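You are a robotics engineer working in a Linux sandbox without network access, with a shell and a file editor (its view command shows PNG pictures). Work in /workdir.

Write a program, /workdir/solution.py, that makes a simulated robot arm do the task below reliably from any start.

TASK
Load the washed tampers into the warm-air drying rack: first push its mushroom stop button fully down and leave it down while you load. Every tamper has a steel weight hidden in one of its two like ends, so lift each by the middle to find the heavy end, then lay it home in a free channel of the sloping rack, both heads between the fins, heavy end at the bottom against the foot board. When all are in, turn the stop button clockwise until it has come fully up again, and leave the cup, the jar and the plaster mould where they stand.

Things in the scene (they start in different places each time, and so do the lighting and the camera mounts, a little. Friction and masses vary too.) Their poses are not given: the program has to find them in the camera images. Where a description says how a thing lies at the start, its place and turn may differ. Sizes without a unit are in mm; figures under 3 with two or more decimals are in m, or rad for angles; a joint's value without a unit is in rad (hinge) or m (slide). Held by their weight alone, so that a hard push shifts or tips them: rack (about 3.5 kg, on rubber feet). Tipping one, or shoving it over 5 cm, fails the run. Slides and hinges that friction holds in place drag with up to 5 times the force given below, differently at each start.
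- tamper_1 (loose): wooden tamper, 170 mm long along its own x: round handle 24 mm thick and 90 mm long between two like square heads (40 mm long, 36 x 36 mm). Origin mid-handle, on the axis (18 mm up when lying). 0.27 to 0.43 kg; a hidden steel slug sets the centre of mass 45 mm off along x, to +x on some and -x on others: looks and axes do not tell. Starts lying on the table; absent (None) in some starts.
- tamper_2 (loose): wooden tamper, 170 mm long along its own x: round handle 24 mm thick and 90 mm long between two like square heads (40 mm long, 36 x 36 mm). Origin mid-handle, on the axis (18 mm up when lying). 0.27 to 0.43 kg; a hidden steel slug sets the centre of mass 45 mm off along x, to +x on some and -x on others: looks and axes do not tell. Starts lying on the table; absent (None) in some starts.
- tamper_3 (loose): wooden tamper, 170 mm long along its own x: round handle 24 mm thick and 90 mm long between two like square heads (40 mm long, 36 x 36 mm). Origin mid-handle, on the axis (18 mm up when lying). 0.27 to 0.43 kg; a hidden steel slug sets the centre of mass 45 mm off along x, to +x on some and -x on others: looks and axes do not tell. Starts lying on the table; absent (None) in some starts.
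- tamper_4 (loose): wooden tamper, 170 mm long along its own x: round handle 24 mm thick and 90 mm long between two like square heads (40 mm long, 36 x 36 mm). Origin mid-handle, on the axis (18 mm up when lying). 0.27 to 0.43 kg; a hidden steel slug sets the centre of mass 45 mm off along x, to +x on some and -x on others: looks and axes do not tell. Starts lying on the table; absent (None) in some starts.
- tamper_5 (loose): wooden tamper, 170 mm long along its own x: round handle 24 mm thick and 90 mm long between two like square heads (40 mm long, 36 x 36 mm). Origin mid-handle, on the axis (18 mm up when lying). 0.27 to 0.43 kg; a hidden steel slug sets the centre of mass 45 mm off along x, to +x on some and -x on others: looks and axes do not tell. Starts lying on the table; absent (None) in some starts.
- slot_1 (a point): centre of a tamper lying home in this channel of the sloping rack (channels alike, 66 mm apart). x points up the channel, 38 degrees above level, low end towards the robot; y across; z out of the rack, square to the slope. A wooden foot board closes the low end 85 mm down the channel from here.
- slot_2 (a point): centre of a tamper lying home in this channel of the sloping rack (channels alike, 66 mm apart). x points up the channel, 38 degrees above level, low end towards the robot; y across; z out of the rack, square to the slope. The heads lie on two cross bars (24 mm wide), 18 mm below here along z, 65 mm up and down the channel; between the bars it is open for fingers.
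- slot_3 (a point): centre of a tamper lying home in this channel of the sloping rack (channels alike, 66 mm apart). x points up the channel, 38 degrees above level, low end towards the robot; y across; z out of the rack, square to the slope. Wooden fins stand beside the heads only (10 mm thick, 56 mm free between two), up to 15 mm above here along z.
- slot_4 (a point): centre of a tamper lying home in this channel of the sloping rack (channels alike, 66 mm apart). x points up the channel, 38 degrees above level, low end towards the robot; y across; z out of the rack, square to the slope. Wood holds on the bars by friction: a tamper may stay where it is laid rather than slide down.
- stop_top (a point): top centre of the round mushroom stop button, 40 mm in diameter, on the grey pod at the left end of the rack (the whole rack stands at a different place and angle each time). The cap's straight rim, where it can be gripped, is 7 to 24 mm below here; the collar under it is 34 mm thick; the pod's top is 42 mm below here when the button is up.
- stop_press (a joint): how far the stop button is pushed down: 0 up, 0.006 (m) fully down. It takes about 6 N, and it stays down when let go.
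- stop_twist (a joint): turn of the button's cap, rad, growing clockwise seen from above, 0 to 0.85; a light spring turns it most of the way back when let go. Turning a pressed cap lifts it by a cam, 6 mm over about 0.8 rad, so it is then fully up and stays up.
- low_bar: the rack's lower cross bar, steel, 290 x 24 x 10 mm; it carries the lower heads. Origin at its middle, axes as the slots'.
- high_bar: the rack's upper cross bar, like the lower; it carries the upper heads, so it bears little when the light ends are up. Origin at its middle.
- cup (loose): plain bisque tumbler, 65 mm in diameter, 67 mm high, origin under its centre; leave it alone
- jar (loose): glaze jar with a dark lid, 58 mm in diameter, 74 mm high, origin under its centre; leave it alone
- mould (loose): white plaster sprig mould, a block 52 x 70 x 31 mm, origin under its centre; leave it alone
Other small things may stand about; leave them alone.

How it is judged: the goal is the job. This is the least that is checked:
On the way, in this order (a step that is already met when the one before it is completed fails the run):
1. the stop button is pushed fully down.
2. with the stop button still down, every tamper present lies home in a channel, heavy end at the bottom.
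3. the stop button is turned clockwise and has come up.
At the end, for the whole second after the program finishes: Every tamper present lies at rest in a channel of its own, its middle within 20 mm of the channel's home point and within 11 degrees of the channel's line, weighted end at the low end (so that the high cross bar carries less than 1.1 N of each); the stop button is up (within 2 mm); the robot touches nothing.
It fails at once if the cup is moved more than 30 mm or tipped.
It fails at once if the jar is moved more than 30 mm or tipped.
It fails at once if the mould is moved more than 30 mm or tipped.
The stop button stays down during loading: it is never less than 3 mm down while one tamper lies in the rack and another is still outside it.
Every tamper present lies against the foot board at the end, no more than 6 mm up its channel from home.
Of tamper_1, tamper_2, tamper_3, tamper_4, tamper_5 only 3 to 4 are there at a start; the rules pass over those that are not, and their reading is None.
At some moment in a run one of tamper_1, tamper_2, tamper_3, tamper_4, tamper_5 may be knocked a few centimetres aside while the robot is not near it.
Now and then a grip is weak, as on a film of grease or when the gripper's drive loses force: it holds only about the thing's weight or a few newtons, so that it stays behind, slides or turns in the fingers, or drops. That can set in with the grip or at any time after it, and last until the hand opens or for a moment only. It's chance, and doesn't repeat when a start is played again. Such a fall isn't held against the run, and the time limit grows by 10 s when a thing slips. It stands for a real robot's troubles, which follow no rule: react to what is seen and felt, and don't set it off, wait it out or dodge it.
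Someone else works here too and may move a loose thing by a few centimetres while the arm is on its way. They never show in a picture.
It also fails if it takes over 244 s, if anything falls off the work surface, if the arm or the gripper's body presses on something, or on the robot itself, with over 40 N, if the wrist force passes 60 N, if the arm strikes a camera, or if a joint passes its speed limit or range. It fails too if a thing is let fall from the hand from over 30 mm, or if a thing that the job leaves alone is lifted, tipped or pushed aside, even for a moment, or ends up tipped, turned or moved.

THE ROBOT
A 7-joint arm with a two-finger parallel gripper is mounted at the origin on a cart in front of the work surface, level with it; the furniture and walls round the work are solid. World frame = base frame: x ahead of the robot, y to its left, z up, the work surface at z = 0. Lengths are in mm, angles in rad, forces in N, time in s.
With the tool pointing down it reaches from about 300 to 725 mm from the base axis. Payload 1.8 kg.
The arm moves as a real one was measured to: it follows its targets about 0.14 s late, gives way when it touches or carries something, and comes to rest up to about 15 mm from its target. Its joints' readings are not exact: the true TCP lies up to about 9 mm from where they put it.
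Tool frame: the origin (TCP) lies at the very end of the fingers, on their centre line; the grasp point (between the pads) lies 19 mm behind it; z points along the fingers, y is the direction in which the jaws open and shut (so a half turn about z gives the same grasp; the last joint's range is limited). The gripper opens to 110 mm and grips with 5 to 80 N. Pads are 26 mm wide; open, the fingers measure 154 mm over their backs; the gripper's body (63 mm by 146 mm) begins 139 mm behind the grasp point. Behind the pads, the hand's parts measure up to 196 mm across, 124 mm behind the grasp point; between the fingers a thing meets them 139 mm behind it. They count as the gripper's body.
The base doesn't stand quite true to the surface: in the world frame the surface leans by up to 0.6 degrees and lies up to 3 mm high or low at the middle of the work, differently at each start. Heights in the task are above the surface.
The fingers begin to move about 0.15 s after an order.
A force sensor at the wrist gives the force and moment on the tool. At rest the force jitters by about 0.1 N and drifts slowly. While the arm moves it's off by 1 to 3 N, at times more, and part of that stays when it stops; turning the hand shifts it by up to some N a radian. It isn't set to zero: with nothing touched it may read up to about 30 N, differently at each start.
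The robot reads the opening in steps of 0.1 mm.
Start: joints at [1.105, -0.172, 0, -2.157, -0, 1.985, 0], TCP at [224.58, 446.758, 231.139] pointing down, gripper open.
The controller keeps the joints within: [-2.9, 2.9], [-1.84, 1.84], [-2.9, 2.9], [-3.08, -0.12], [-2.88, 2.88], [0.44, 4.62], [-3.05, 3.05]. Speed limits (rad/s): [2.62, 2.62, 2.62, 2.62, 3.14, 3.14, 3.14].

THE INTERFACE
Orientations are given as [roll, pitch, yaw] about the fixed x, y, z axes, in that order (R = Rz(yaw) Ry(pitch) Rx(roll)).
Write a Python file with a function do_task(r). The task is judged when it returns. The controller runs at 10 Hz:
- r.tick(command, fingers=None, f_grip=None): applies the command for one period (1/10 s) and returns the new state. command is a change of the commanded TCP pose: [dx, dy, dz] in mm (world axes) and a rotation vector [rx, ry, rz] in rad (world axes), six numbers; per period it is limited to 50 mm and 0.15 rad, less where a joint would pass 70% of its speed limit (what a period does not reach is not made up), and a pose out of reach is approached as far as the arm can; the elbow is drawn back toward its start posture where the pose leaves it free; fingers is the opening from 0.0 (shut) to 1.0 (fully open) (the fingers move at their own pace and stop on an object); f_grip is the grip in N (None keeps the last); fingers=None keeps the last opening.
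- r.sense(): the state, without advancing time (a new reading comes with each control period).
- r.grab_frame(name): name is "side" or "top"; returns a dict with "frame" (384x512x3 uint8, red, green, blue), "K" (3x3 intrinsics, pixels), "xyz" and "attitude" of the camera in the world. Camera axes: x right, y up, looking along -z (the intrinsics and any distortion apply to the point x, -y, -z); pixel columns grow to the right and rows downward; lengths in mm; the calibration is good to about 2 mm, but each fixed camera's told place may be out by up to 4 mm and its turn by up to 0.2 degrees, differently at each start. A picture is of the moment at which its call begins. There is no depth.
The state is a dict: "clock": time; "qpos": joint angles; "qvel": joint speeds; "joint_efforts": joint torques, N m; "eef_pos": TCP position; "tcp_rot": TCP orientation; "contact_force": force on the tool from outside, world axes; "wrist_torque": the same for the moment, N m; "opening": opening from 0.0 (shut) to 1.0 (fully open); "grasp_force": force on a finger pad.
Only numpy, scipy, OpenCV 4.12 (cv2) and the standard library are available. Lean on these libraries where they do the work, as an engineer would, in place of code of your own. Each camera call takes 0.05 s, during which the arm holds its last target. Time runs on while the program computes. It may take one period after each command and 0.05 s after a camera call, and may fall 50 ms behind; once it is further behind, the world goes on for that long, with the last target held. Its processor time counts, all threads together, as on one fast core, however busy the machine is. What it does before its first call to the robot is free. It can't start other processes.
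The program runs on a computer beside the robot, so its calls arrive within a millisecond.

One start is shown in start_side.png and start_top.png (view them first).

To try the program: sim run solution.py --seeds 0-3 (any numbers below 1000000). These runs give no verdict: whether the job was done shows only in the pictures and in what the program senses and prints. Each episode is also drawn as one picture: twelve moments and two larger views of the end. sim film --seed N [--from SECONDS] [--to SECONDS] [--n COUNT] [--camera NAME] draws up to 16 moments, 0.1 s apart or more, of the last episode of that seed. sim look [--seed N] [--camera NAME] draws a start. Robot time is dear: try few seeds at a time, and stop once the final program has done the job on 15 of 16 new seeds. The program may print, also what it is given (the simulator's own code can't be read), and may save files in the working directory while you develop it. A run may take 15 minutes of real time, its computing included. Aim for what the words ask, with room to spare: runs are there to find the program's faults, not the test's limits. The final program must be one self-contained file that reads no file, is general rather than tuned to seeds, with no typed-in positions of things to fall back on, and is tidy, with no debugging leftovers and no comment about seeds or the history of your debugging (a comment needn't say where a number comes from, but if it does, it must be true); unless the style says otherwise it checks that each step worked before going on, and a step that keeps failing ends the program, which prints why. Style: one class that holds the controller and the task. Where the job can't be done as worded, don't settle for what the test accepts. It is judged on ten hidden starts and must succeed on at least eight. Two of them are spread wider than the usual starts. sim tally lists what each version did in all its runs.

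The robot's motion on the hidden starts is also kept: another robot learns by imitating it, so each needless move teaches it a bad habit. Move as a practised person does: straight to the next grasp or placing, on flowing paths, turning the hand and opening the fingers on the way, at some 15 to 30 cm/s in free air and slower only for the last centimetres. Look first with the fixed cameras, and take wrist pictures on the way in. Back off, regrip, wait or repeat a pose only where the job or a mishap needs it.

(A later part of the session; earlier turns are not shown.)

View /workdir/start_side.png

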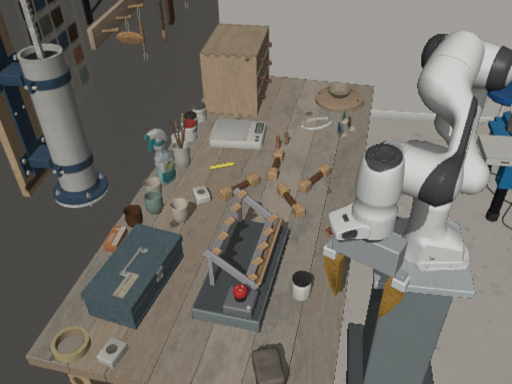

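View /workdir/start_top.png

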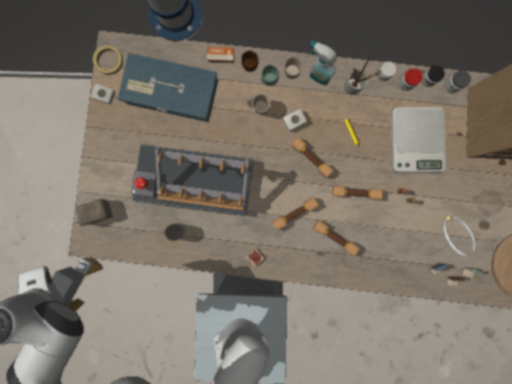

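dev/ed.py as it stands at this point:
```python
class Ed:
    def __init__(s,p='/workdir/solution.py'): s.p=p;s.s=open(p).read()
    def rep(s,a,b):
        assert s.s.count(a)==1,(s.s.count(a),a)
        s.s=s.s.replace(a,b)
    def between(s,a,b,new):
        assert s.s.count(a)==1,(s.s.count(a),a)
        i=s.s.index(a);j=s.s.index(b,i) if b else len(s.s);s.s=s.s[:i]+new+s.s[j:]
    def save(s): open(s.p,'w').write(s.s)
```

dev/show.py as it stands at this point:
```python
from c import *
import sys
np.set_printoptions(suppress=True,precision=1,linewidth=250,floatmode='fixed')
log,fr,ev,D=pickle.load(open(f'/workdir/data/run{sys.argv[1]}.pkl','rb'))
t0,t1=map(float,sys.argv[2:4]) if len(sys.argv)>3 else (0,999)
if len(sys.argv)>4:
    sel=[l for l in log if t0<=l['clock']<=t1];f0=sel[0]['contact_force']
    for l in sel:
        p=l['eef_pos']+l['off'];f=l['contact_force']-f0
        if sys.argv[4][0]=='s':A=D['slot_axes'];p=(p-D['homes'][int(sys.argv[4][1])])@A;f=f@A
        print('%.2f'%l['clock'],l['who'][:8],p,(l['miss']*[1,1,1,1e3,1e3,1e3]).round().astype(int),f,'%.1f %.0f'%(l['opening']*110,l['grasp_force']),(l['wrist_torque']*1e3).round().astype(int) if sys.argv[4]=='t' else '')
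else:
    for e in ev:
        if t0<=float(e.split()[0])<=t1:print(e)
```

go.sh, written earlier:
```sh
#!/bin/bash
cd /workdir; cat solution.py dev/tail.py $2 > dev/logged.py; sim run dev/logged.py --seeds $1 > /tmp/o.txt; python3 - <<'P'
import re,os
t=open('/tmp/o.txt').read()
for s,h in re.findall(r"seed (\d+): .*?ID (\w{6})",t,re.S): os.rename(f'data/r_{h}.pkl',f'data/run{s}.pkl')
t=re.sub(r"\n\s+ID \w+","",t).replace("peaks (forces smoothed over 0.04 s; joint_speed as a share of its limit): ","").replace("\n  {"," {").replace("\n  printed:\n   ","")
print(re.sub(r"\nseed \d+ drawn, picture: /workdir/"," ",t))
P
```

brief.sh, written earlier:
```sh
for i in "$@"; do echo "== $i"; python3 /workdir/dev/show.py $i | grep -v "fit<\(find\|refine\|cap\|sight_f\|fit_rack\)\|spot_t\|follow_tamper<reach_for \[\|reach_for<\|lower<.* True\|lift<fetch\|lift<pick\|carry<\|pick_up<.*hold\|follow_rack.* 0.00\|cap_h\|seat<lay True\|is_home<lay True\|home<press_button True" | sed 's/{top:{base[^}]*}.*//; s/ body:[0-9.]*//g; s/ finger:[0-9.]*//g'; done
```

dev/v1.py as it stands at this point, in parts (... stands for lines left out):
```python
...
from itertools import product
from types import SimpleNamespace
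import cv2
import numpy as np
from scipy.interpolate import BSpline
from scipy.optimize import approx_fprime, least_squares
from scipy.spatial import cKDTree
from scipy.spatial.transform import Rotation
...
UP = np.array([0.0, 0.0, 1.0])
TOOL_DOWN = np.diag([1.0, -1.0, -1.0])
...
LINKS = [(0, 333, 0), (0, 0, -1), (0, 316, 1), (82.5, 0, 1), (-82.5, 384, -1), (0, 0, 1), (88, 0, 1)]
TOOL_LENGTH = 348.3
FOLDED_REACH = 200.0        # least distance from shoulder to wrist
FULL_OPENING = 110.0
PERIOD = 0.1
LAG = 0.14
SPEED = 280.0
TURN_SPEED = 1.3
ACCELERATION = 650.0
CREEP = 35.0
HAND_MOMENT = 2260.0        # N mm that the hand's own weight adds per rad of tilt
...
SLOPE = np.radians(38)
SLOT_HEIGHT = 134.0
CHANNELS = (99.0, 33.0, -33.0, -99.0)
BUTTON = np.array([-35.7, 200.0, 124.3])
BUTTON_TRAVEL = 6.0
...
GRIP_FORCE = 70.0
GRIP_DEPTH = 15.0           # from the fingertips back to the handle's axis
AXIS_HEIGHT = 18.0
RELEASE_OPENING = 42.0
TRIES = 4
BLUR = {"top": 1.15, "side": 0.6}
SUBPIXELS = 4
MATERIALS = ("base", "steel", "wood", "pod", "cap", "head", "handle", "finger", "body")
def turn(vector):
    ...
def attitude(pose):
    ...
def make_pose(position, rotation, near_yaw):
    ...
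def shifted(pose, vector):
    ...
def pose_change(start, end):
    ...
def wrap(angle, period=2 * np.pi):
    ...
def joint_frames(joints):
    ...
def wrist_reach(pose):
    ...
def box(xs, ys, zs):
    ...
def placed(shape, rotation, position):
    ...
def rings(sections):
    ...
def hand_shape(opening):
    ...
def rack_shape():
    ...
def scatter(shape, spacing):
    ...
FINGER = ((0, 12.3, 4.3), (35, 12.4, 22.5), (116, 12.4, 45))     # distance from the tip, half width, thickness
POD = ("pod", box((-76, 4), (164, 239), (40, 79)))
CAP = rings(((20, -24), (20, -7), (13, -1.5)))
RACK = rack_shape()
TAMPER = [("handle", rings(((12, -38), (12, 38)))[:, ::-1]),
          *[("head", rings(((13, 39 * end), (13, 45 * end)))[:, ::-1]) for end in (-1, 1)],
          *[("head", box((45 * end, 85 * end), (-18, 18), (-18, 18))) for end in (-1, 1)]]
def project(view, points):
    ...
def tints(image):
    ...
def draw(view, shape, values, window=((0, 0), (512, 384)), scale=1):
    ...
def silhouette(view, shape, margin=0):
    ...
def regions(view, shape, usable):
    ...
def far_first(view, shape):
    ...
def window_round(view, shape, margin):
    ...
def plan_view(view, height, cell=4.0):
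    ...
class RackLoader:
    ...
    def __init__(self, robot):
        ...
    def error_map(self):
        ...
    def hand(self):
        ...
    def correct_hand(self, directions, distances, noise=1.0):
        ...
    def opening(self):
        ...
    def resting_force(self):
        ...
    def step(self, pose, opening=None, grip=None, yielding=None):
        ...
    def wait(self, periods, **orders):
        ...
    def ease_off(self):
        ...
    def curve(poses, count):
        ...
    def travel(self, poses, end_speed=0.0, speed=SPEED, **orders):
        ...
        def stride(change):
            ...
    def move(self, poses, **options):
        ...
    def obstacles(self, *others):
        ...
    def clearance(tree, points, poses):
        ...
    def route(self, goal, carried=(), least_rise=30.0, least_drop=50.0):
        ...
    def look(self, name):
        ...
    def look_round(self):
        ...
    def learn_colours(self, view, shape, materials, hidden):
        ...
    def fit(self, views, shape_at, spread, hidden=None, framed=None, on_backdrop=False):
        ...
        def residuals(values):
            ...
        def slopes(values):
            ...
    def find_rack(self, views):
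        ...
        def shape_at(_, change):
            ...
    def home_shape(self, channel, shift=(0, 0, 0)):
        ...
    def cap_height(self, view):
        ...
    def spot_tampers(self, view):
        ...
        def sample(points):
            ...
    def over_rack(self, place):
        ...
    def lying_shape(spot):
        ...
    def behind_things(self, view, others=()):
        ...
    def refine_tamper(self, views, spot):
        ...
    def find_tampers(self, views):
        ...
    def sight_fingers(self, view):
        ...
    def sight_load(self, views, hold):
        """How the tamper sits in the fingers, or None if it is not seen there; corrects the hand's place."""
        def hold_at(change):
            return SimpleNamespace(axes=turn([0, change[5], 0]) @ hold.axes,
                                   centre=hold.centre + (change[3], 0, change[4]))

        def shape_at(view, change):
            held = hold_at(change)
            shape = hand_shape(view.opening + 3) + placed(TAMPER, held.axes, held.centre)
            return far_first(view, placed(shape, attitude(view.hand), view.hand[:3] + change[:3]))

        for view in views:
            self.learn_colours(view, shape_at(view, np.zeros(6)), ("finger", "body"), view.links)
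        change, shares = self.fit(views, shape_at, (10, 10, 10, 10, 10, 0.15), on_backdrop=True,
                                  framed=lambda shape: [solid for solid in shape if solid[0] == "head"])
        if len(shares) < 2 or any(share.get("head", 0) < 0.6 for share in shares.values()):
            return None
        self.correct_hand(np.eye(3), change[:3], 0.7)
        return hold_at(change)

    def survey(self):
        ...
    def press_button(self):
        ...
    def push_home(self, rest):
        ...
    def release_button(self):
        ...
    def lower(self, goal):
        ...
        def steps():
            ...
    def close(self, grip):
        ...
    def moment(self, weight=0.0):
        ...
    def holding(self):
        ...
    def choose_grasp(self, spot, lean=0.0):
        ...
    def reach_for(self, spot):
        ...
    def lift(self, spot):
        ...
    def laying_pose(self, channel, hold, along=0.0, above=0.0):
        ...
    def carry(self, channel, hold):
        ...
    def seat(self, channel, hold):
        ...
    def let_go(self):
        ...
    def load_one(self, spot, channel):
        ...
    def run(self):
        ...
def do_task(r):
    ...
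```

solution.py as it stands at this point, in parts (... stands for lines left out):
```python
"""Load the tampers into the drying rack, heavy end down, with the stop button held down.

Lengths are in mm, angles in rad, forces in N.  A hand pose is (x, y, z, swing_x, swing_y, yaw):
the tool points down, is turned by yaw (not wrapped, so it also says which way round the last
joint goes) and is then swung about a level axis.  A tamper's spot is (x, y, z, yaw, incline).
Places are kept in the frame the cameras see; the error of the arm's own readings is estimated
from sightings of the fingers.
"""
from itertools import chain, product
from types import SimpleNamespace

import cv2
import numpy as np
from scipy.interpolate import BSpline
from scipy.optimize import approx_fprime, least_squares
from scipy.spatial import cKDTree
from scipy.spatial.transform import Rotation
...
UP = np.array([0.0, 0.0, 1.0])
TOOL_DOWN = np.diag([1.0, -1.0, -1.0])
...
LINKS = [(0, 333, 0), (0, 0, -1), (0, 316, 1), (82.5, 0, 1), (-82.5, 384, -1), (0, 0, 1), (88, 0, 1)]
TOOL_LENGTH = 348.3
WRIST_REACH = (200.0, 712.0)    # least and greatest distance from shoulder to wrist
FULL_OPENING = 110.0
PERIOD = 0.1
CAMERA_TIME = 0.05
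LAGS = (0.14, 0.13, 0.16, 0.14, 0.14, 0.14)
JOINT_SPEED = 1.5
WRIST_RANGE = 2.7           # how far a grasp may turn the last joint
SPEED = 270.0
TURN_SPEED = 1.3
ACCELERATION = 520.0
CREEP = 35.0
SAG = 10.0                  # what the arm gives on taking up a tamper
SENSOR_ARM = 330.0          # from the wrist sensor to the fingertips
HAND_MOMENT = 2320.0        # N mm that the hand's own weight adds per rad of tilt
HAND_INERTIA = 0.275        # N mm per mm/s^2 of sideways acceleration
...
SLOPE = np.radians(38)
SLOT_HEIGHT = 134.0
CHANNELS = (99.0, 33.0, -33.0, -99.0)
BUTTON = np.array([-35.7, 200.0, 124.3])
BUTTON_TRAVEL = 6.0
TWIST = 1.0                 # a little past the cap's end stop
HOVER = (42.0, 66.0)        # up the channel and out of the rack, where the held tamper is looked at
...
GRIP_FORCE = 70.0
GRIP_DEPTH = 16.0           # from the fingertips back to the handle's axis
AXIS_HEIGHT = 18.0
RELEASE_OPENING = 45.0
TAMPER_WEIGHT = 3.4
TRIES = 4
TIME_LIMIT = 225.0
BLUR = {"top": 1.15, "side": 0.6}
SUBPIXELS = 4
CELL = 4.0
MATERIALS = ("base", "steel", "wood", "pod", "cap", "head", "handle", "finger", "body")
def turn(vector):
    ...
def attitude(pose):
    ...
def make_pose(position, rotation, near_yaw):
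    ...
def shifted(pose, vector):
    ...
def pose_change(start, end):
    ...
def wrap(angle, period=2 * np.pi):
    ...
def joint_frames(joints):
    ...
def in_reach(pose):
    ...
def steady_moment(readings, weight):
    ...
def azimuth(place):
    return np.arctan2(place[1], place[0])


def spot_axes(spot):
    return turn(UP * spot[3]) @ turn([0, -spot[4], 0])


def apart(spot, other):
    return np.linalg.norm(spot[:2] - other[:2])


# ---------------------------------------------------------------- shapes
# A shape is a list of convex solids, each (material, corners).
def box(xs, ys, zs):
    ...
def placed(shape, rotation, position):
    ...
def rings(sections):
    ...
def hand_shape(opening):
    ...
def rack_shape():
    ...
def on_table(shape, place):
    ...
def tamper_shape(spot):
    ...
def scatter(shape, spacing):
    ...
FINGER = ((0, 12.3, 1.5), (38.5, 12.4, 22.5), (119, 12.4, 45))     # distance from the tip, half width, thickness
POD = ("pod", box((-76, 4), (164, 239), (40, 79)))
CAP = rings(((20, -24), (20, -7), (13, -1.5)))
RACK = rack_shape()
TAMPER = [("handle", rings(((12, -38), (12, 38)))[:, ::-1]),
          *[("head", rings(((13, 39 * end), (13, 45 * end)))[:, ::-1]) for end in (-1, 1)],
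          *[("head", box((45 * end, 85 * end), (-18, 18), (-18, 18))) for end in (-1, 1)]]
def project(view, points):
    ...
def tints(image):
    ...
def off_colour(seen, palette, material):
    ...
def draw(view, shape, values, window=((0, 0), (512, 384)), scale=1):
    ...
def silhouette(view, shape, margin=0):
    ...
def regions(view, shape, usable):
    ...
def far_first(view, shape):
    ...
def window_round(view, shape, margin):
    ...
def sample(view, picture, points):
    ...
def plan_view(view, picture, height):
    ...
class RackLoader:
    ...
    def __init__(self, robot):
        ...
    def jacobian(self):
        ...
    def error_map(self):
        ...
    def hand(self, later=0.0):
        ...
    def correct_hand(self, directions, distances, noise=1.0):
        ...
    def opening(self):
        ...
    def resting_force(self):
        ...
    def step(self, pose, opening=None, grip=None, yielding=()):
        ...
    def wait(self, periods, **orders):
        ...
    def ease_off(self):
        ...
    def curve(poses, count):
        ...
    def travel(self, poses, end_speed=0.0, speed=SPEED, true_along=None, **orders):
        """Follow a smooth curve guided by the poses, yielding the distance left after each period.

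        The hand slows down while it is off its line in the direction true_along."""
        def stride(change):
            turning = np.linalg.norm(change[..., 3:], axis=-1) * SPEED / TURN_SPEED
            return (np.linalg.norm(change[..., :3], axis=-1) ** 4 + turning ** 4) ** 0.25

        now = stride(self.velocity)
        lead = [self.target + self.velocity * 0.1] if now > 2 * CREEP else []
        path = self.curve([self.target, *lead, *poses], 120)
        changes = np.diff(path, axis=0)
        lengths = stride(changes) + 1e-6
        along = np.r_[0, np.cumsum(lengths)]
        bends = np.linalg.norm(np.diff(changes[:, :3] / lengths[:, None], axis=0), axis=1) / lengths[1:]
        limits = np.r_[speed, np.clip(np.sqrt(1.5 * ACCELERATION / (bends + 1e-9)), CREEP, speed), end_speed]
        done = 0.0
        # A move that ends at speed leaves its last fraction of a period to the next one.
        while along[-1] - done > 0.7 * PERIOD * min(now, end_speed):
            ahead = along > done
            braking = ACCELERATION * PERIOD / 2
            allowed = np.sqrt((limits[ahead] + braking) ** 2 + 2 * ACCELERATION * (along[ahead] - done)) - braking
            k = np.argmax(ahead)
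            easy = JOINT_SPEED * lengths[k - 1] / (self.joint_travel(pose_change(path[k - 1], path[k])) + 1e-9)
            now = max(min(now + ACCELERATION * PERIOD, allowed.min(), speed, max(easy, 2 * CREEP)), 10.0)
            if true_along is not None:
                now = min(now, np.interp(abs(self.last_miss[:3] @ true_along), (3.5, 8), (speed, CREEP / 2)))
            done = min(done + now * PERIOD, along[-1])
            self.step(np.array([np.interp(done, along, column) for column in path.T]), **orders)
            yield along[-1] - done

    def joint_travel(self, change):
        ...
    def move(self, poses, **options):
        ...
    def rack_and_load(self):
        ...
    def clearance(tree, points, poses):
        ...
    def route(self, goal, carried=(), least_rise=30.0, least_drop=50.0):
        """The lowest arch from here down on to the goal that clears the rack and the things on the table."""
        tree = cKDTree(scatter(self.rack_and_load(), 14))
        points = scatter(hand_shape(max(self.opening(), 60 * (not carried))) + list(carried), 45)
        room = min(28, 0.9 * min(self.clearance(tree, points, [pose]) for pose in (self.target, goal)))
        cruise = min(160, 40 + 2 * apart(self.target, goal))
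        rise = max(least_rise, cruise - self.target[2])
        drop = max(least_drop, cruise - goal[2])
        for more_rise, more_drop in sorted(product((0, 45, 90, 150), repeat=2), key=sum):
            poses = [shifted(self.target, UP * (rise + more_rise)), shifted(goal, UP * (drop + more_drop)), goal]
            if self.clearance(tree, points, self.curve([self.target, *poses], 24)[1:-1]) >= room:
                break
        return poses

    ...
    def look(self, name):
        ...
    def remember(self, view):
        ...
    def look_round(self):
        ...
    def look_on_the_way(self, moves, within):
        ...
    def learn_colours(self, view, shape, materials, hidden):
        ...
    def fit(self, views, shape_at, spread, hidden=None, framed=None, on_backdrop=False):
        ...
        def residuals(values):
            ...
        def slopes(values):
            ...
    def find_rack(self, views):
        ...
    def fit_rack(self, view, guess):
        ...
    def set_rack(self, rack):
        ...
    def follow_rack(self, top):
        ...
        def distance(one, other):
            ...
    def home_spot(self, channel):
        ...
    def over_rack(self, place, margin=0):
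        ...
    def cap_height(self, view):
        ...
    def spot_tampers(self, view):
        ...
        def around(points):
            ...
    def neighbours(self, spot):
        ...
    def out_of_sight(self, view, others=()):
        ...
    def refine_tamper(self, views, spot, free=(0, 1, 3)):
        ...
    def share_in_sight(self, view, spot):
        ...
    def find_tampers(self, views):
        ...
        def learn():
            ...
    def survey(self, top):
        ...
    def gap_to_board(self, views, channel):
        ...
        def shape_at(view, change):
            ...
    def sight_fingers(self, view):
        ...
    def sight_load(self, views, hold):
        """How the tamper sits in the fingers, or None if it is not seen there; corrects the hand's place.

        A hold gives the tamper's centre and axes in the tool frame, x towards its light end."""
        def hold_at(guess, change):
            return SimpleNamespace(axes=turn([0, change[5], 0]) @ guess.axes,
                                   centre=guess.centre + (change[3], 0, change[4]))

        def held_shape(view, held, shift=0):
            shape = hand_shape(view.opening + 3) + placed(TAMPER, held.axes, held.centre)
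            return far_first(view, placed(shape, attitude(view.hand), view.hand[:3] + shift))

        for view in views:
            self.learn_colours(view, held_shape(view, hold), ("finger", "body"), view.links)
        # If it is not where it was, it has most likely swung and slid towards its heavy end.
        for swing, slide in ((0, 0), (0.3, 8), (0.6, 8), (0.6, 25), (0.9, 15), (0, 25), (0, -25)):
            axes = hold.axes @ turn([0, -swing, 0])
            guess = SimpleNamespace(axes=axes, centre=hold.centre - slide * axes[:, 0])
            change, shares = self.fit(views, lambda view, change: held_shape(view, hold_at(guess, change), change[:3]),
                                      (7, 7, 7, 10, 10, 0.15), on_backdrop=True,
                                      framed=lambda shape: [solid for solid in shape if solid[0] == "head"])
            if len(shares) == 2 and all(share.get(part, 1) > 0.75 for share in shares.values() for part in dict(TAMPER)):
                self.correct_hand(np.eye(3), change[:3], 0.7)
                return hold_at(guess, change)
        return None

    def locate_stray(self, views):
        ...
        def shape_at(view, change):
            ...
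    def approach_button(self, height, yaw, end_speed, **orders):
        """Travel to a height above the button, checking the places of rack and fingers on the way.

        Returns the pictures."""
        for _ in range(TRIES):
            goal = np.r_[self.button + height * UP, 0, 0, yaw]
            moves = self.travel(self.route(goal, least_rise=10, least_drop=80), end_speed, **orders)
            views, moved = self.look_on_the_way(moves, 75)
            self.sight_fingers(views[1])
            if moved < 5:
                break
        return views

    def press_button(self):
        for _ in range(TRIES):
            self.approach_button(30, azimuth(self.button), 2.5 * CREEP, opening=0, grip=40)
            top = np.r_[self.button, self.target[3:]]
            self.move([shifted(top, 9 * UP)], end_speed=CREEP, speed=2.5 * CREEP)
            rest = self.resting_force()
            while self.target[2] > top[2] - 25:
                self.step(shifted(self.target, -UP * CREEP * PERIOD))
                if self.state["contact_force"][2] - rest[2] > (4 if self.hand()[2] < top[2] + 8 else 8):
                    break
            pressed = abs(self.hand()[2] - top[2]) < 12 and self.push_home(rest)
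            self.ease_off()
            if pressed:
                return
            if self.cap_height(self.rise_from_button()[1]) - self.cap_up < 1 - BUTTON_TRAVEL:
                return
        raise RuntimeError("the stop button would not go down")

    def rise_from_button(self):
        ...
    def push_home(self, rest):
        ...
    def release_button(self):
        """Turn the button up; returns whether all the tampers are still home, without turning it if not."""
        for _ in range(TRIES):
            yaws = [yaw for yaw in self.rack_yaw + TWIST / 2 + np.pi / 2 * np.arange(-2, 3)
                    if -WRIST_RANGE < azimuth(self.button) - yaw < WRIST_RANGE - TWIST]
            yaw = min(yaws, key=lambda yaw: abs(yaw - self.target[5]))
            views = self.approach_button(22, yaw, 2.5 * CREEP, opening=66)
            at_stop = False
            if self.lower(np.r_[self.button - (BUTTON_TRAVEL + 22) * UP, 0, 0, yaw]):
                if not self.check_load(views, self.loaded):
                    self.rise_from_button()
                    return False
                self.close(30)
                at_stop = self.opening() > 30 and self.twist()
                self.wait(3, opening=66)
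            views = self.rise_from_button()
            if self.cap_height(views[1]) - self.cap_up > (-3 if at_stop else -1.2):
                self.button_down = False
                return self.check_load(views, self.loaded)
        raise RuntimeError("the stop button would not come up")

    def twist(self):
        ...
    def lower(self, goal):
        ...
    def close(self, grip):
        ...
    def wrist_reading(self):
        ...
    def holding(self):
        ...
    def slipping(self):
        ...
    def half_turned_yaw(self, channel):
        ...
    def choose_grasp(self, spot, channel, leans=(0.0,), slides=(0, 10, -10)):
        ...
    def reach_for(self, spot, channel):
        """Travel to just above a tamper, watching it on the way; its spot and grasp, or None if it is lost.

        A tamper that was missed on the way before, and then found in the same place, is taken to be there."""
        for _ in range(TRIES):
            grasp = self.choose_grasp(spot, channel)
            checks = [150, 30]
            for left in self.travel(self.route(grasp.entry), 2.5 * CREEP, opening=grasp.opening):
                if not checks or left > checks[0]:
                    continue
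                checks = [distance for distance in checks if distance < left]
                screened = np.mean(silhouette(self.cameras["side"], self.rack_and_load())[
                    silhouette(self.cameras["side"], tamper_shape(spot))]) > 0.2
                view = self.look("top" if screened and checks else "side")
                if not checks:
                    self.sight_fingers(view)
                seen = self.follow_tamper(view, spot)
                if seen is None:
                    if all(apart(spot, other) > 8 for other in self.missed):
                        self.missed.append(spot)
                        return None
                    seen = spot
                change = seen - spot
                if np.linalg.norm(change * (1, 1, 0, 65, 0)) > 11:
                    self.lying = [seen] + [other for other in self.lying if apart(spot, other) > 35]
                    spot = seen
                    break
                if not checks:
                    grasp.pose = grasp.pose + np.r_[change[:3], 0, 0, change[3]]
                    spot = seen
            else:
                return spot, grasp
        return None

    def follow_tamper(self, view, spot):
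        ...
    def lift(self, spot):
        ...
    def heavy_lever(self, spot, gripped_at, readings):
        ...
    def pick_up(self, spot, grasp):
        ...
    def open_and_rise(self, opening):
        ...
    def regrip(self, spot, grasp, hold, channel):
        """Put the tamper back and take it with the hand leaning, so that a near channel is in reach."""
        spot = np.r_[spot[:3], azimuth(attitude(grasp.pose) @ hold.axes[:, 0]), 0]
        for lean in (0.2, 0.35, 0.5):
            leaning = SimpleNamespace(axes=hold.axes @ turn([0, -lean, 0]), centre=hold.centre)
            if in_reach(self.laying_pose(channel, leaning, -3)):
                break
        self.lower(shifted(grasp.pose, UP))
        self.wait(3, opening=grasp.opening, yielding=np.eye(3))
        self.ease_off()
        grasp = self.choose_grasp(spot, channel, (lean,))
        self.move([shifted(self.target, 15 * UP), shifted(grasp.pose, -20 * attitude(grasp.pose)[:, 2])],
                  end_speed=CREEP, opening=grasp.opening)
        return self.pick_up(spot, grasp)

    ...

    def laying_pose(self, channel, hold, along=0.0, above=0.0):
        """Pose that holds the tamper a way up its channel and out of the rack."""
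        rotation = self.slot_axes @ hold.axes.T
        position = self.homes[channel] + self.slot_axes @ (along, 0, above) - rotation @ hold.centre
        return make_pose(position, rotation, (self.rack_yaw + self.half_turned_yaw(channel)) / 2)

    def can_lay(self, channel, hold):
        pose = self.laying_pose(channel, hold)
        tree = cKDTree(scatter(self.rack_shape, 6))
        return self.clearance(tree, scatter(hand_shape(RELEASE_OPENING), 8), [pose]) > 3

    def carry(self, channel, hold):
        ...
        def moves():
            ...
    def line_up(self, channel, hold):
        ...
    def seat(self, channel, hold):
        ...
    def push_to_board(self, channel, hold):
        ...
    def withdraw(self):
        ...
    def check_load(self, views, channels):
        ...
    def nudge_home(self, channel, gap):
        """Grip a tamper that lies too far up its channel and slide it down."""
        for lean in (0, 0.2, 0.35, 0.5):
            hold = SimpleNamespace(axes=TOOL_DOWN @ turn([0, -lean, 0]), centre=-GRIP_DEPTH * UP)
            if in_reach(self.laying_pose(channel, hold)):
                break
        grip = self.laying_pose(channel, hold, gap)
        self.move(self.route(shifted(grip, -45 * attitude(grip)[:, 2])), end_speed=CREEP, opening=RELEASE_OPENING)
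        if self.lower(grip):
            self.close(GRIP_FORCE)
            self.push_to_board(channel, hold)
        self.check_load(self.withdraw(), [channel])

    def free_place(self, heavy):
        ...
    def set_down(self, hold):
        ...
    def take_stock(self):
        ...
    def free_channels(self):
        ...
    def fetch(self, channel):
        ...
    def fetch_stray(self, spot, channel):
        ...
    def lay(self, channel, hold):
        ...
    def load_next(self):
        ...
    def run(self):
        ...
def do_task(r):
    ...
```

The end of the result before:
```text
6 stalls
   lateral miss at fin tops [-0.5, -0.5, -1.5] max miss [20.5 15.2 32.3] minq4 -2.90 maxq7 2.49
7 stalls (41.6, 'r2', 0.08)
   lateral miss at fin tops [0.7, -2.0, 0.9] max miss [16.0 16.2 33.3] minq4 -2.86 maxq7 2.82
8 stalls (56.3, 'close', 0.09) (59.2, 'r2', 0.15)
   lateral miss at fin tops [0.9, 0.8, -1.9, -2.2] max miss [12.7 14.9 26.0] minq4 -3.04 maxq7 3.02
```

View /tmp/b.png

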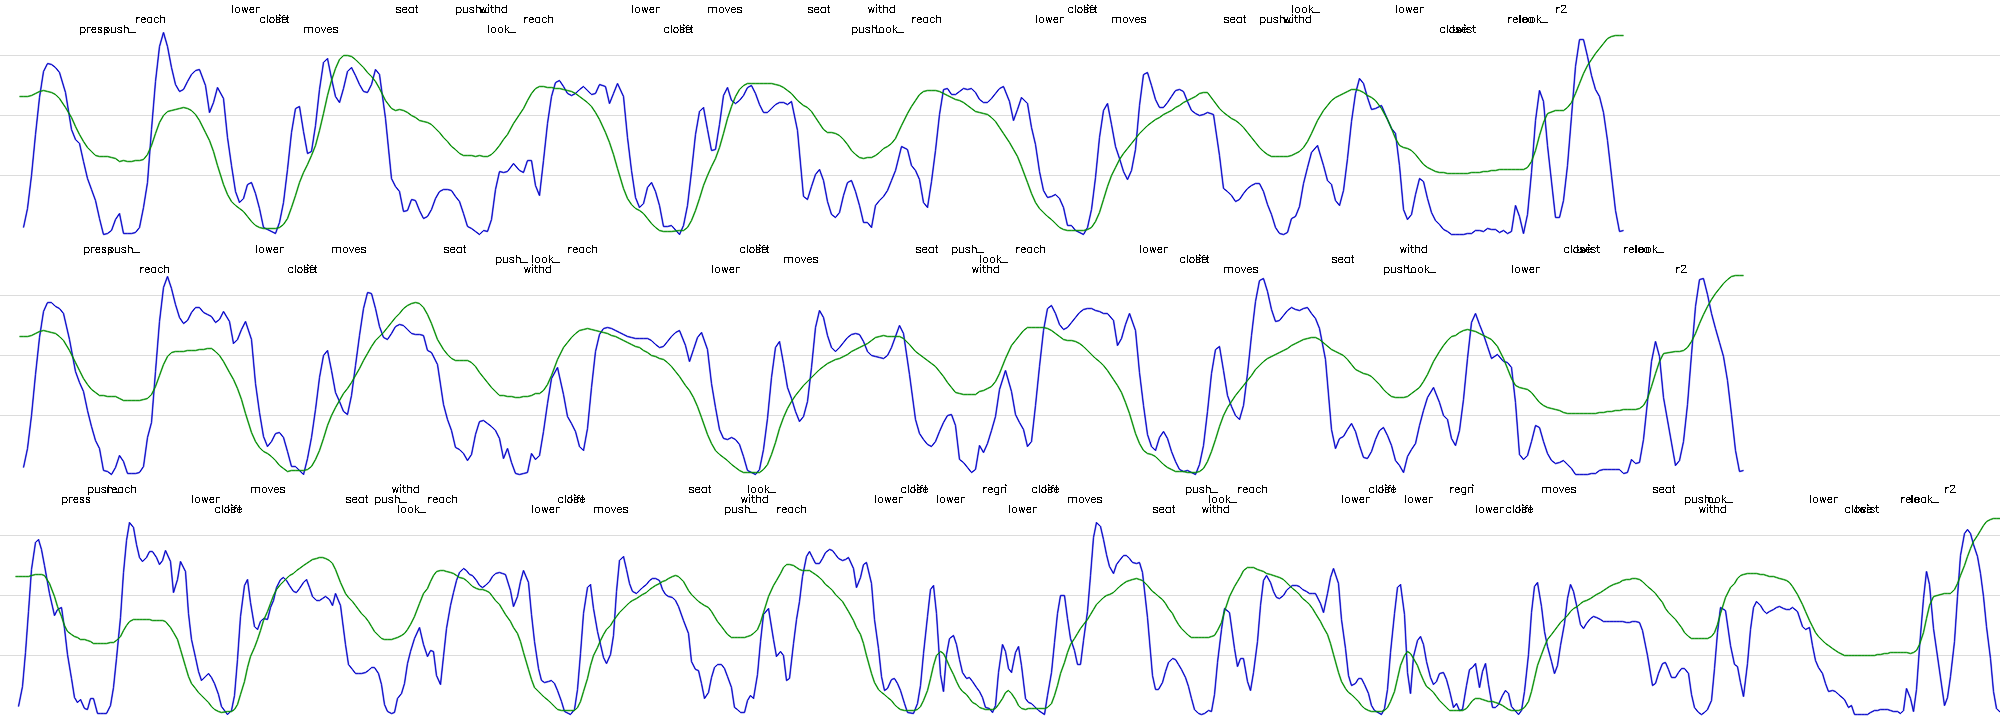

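```bash
cd /workdir/dev; export OMP_NUM_THREADS=1 OPENBLAS_NUM_THREADS=1; python3 - <<'E'
from ed import Ed
e=Ed()
e.rep("(-3 if at_stop else -1.2)","(-3.5 if at_stop else -1.2)")
e.rep('''        lead = [self.target + self.velocity * 0.1] if now > 2 * CREEP else []
''','''        first_leg, heading = (poses[0] - self.target)[:3], self.velocity[:3]
        swerving = first_leg @ heading <= 0.9 * np.linalg.norm(first_leg) * np.linalg.norm(heading)
        lead = [self.target + self.velocity * PERIOD] if swerving and now > 2 * CREEP else []
''')
e.rep('''        cruise = min(160, 40 + 2 * apart(self.target, goal))
        rise = max(least_rise, cruise - self.target[2])
''','''        cruise = min(160, 2.5 * apart(self.target, goal) - 50)
        rise = max(least_rise, cruise - self.target[2], 0.4 * self.velocity[2])
''')
e.rep('''            poses = [shifted(self.target, UP * (rise + more_rise)), shifted(goal, UP * (drop + more_drop)), goal]
''','''            poses = [shifted(self.target, UP * (rise + more_rise))] if rise + more_rise else []
            poses += [shifted(goal, UP * (drop + more_drop)), goal]
''')
e.rep('''        for _ in range(TRIES):
            grasp = self.choose_grasp(spot, channel)
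            checks = [150, 30]
            for left in self.travel(self.route(grasp.entry), 2.5 * CREEP, opening=grasp.opening):
''','''        for attempt in range(TRIES):
            grasp = self.choose_grasp(spot, channel, (self.lean_for(channel),))
            route = self.route(grasp.entry, least_rise=0, least_drop=20) if attempt else self.route(grasp.entry)
            checks = [150, 30]
            for left in self.travel(route, 2.5 * CREEP, opening=grasp.opening):
''')
e.rep('''                    grasp.pose = grasp.pose + np.r_[change[:3], 0, 0, change[3]]
''','''                    grasp.pose = grasp.pose + np.r_[change[:3], 0, 0, change[3]]
''')
e.between('''        for lean in (0.2, 0.35, 0.5):''','''        self.lower(shifted(grasp.pose, UP))''','')
e.rep("grasp = self.choose_grasp(spot, channel, (lean,))","grasp = self.choose_grasp(spot, channel, (max(self.lean_for(channel), 0.2),))")
e.between('''        for lean in (0, 0.2, 0.35, 0.5):''','''        grip = self.laying_pose(channel, hold, gap)''','''        hold = leaning_hold(self.lean_for(channel))
''')
e.rep('''    def can_lay(self''','''    def lean_for(self, channel):
        """How far the hand must lean towards a tamper's light end for a channel to be in reach."""
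        leans = (0.0, 0.2, 0.35)
        return next((lean for lean in leans if in_reach(self.laying_pose(channel, leaning_hold(lean)))), 0.5)

    def can_lay(self''')
e.rep('''def apart(spot''','''def leaning_hold(lean):
    """A hold gives the tamper's centre and axes in the tool frame, x towards its light end."""
    return SimpleNamespace(axes=TOOL_DOWN @ turn([0, -lean, 0]), centre=-GRIP_DEPTH * UP)


def apart(spot''')
e.rep('''corrects the hand's place.

        A hold gives the tamper's centre and axes in the tool frame, x towards its light end."""''','''corrects the hand's place."""''')
e.rep('''    """A hold gives the tamper's centre and axes in the tool frame, x towards its light end."""
    return Simple''','''    """The hold of a hand that leans towards the tamper's light end."""
    return Simple''')
e.rep('''A tamper's spot is (x, y, z, yaw, incline).
''','''A tamper's spot is (x, y, z, yaw, incline).
A hold gives a gripped tamper's centre and axes in the tool frame, x towards its light end.
''')
e.save()
E
grep -n "grasp.pose = grasp" ../solution.py; python3 show.py 8 | grep -n "lift<\|regrip\|sight_load<"; ./go.sh 8-12 ; bash brief.sh 8 9 10 11 12 | cut -c1-170 | grep -v "fit<sight_load"| head -70;python3 st.py 8 10 11 12
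```

View /tmp/b.png

```text
1020:                    grasp.pose = grasp.pose + np.r_[change[:3], 0, 0, change[3]]
27:7.6 lift<pick_up hold[ -0.5  -0.  -17.2] pitch 0.1
33:10.4 sight_load<carry hold[  0.1   0.  -15.9] pitch 0.7
51:18.1 lift<pick_up hold[  0.4  -0.  -16. ] pitch 0.1
57:20.9 sight_load<carry hold[  1.9   0.  -13. ] pitch 2.1
76:28.6 lift<pick_up hold[ -2.3  -0.  -16.3] pitch -0.5
78:30.0 lower<regrip True
81:32.6 lift<pick_up hold[  3.6  -0.  -12.5] pitch -11.6
82:32.6 pick_up<regrip hold[  3.6  -0.  -12.5] pitch -11.6
83:32.6 regrip<fetch hold[  3.6  -0.  -12.5] pitch -11.6
88:35.1 sight_load<carry hold[ -1.    0.  -11.4] pitch -10.9
106:42.9 lift<pick_up hold[ -0.   -0.  -15.8] pitch 0.1
108:44.3 lower<regrip True
111:47.1 lift<pick_up hold[  1.6   0.  -14.2] pitch -11.3
112:47.1 pick_up<regrip hold[  1.6   0.  -14.2] pitch -11.3
113:47.1 regrip<fetch hold[  1.6   0.  -14.2] pitch -11.3
118:50.4 sight_load<carry hold[ -0.7   0.  -13. ] pitch -11.0
seed 8: ran (59.07 s, 0.57 s of it while the program computed) {'wrist_N': 24.59, 'joint_speed': 0.54}; upsets: ['tamper_1 was moved 16 mm at 5.6 s', 'tamper_5 knocked at 14.0 s'] DONE
seed 9: ran (41.04 s, 0.39 s of it while the program computed) {'wrist_N': 24.82, 'joint_speed': 0.71}; upsets: ['tamper_1 was moved 22 mm at 5.6 s', 'tamper_5 knocked at 35.6 s'] DONE
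seed 10: ran (41.18 s, 0.38 s of it while the program computed) {'wrist_N': 24.94, 'joint_speed': 0.46}; upsets: ['tamper_2 knocked at 14.6 s'] DONE
seed 11: ran (48.17 s, 1.07 s of it while the program computed) {'wrist_N': 23.41, 'joint_speed': 0.61}; upsets: ['tamper_4 knocked at 20.9 s'] DONE
seed 12: ran (84.08 s, 3.93 s of it while the program computed) {'wrist_N': 34.99, 'joint_speed': 0.47}; upsets: ['tamper_3 knocked at 13.6 s'] Stopped: a tamper would not go home in the rack pics/film_46_8.png pics/film_46_9.png pics/film_46_10.png pics/film_46_11.png pics/film_46_12.png
5 run

== 8
7.6 heavy_lever<lift 56.36
17.7 heavy_lever<lift 34.97
27.6 heavy_lever<lift 45.13
31.9 heavy_lever<lift -52.92
31.9 regrip<fetch hold[  2.1  -0.  -14.1] pitch -11.8
41.7 heavy_lever<lift 41.17
45.8 heavy_lever<lift -48.20
45.8 regrip<fetch hold[ -0.1   0.  -14.6] pitch -11.3
56.4 twist<release_button True
== 9
9.2 heavy_lever<lift 48.57
19.0 heavy_lever<lift -60.76
29.1 heavy_lever<lift -55.76
38.4 twist<release_button True
== 10
8.3 heavy_lever<lift 43.86
19.5 heavy_lever<lift 44.63
28.6 heavy_lever<lift -47.54
38.6 twist<release_button True
== 11
8.3 heavy_lever<lift -26.09
17.7 heavy_lever<lift 41.51
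27.0 heavy_lever<lift -52.96
36.4 heavy_lever<lift -42.85
45.5 twist<release_button True
== 12
8.2 heavy_lever<lift 47.94
19.2 heavy_lever<lift 56.02
30.3 heavy_lever<lift 57.26
32.5 sight_load<line_up hold[ -1.1   0.  -12.8] pitch -10.5
33.3 sight_load<line_up hold[ -1.1   0.  -12.8] pitch -10.6
33.3 line_up<carry hold[ -1.1   0.  -12.8] pitch -10.6
37.9 fit<locate_stray ([ 2.5 -3.2  6.8  0.1  0. ], 
37.9 fit<locate_stray ([-0.  -0.   0.1 -0.   0. ], 
37.9 locate_stray<take_stock [414.4 147.5  70.9   4.4   0.7]
37.9 take_stock<load_next [414.4 147.5  70.9   4.4   0.7]
40.5 lower<pick_up False
40.5 pick_up<fetch_stray None
42.3 fit<locate_stray ([ 2.7  1.3  7.1  0.1 -0. ], 
42.3 fit<locate_stray ([-0.1 -2.7 -0.5  0.   0. ], 
42.3 locate_stray<take_stock [414.5 149.2  70.6   4.5   0.6]
42.3 take_stock<load_next [414.5 149.2  70.6   4.5   0.6]
45.0 lower<pick_up False
45.0 pick_up<fetch_stray None
46.9 fit<locate_stray ([10.   8.8 19.2  0.   0. ], 
46.9 fit<locate_stray ([ 0. -0. -0.  0. -0.], 
46.9 locate_stray<take_stock [414.  159.5  83.2   4.5   0.6]
46.9 take_stock<load_next [414.  159.5  83.2   4.5   0.6]
49.5 lower<pick_up False
49.5 pick_up<fetch_stray None
51.4 fit<locate_stray ([ 4.9  1.2  6.5 -0.2  0.1], 
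51.4 fit<locate_stray ([ 0.3 -0.4  0.4  0.   0. ], 
51.4 locate_stray<take_stock [417.2 151.5  70.9   4.4   0.9]
51.4 take_stock<load_next [417.2 151.5  70.9   4.4   0.9]
54.1 lower<pick_up False
54.1 pick_up<fetch_stray None
56.0 fit<locate_stray ([13.2 -2.2  7.2  0.   0.1], 
56.0 fit<locate_stray ([ 0.7 -0.1  1.1 -0.   0.2], 
56.0 locate_stray<take_stock [417.9 148.4  72.3   4.4   1.1]
56.0 take_stock<load_next [417.9 148.4  72.3   4.4   1.1]
60.3 pick_up<fetch_stray None
61.8 fit<locate_stray ([ 11.9 -16.9  -1.7   0.   -0. ], 
61.8 fit<locate_stray ([  0.9   5.7 -13.2  -0.3   0. ], 
61.8 locate_stray<take_stock [432.8 267.4  81.1   1.4   1.4]
61.8 take_stock<load_next [432.8 267.4  81.1   1.4   1.4]
66.6 pick_up<fetch_stray None
68.8 fit<locate_stray ([ 9.   2.3 -6.4 -0.1 -0. ], 
68.8 fit<locate_stray ([ 1.2  0.5 -1.5 -0.   0. ], 
68.8 locate_stray<take_stock [414.1 145.5  72.1   4.4   0.7]
8 stalls (54.7, 'close', 0.1)
   lateral miss at fin tops [0.5, -0.2, -0.8, -2.0] max miss [12.8 14.5 25.9] minq4 -3.05 maxq7 3.02
10 stalls
   lateral miss at fin tops [1.1, 1.4, 0.5] max miss [19.6 12.7 33.1] minq4 -2.61 maxq7 2.53
11 stalls (38.0, 'moves', 0.37) (43.7, 'close', 0.09)
   lateral miss at fin tops [1.6, -0.4, 0.6, -0.4] max miss [15.9 15.7 22.1] minq4 -2.96 maxq7 2.62
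12 stalls (37.9, 'fetch_s', 0.46) (42.3, 'fetch_s', 0.46) (46.9, 'fetch_s', 0.51) (51.4, 'fetch_s', 0.41) (56.0, 'fetch_s', 0.28) (61.8, 'fetch_s', 0.25) (68.8, 'fetch_s', 0.48) (73.3, 'fetch_s', 0.34) (80.1, 'fetch_s', 0.43)
   lateral miss at fin tops [2.0, 0.0, 2.8] max miss [23.0 30.9 37.9] minq4 -2.93 maxq7 2.51
```

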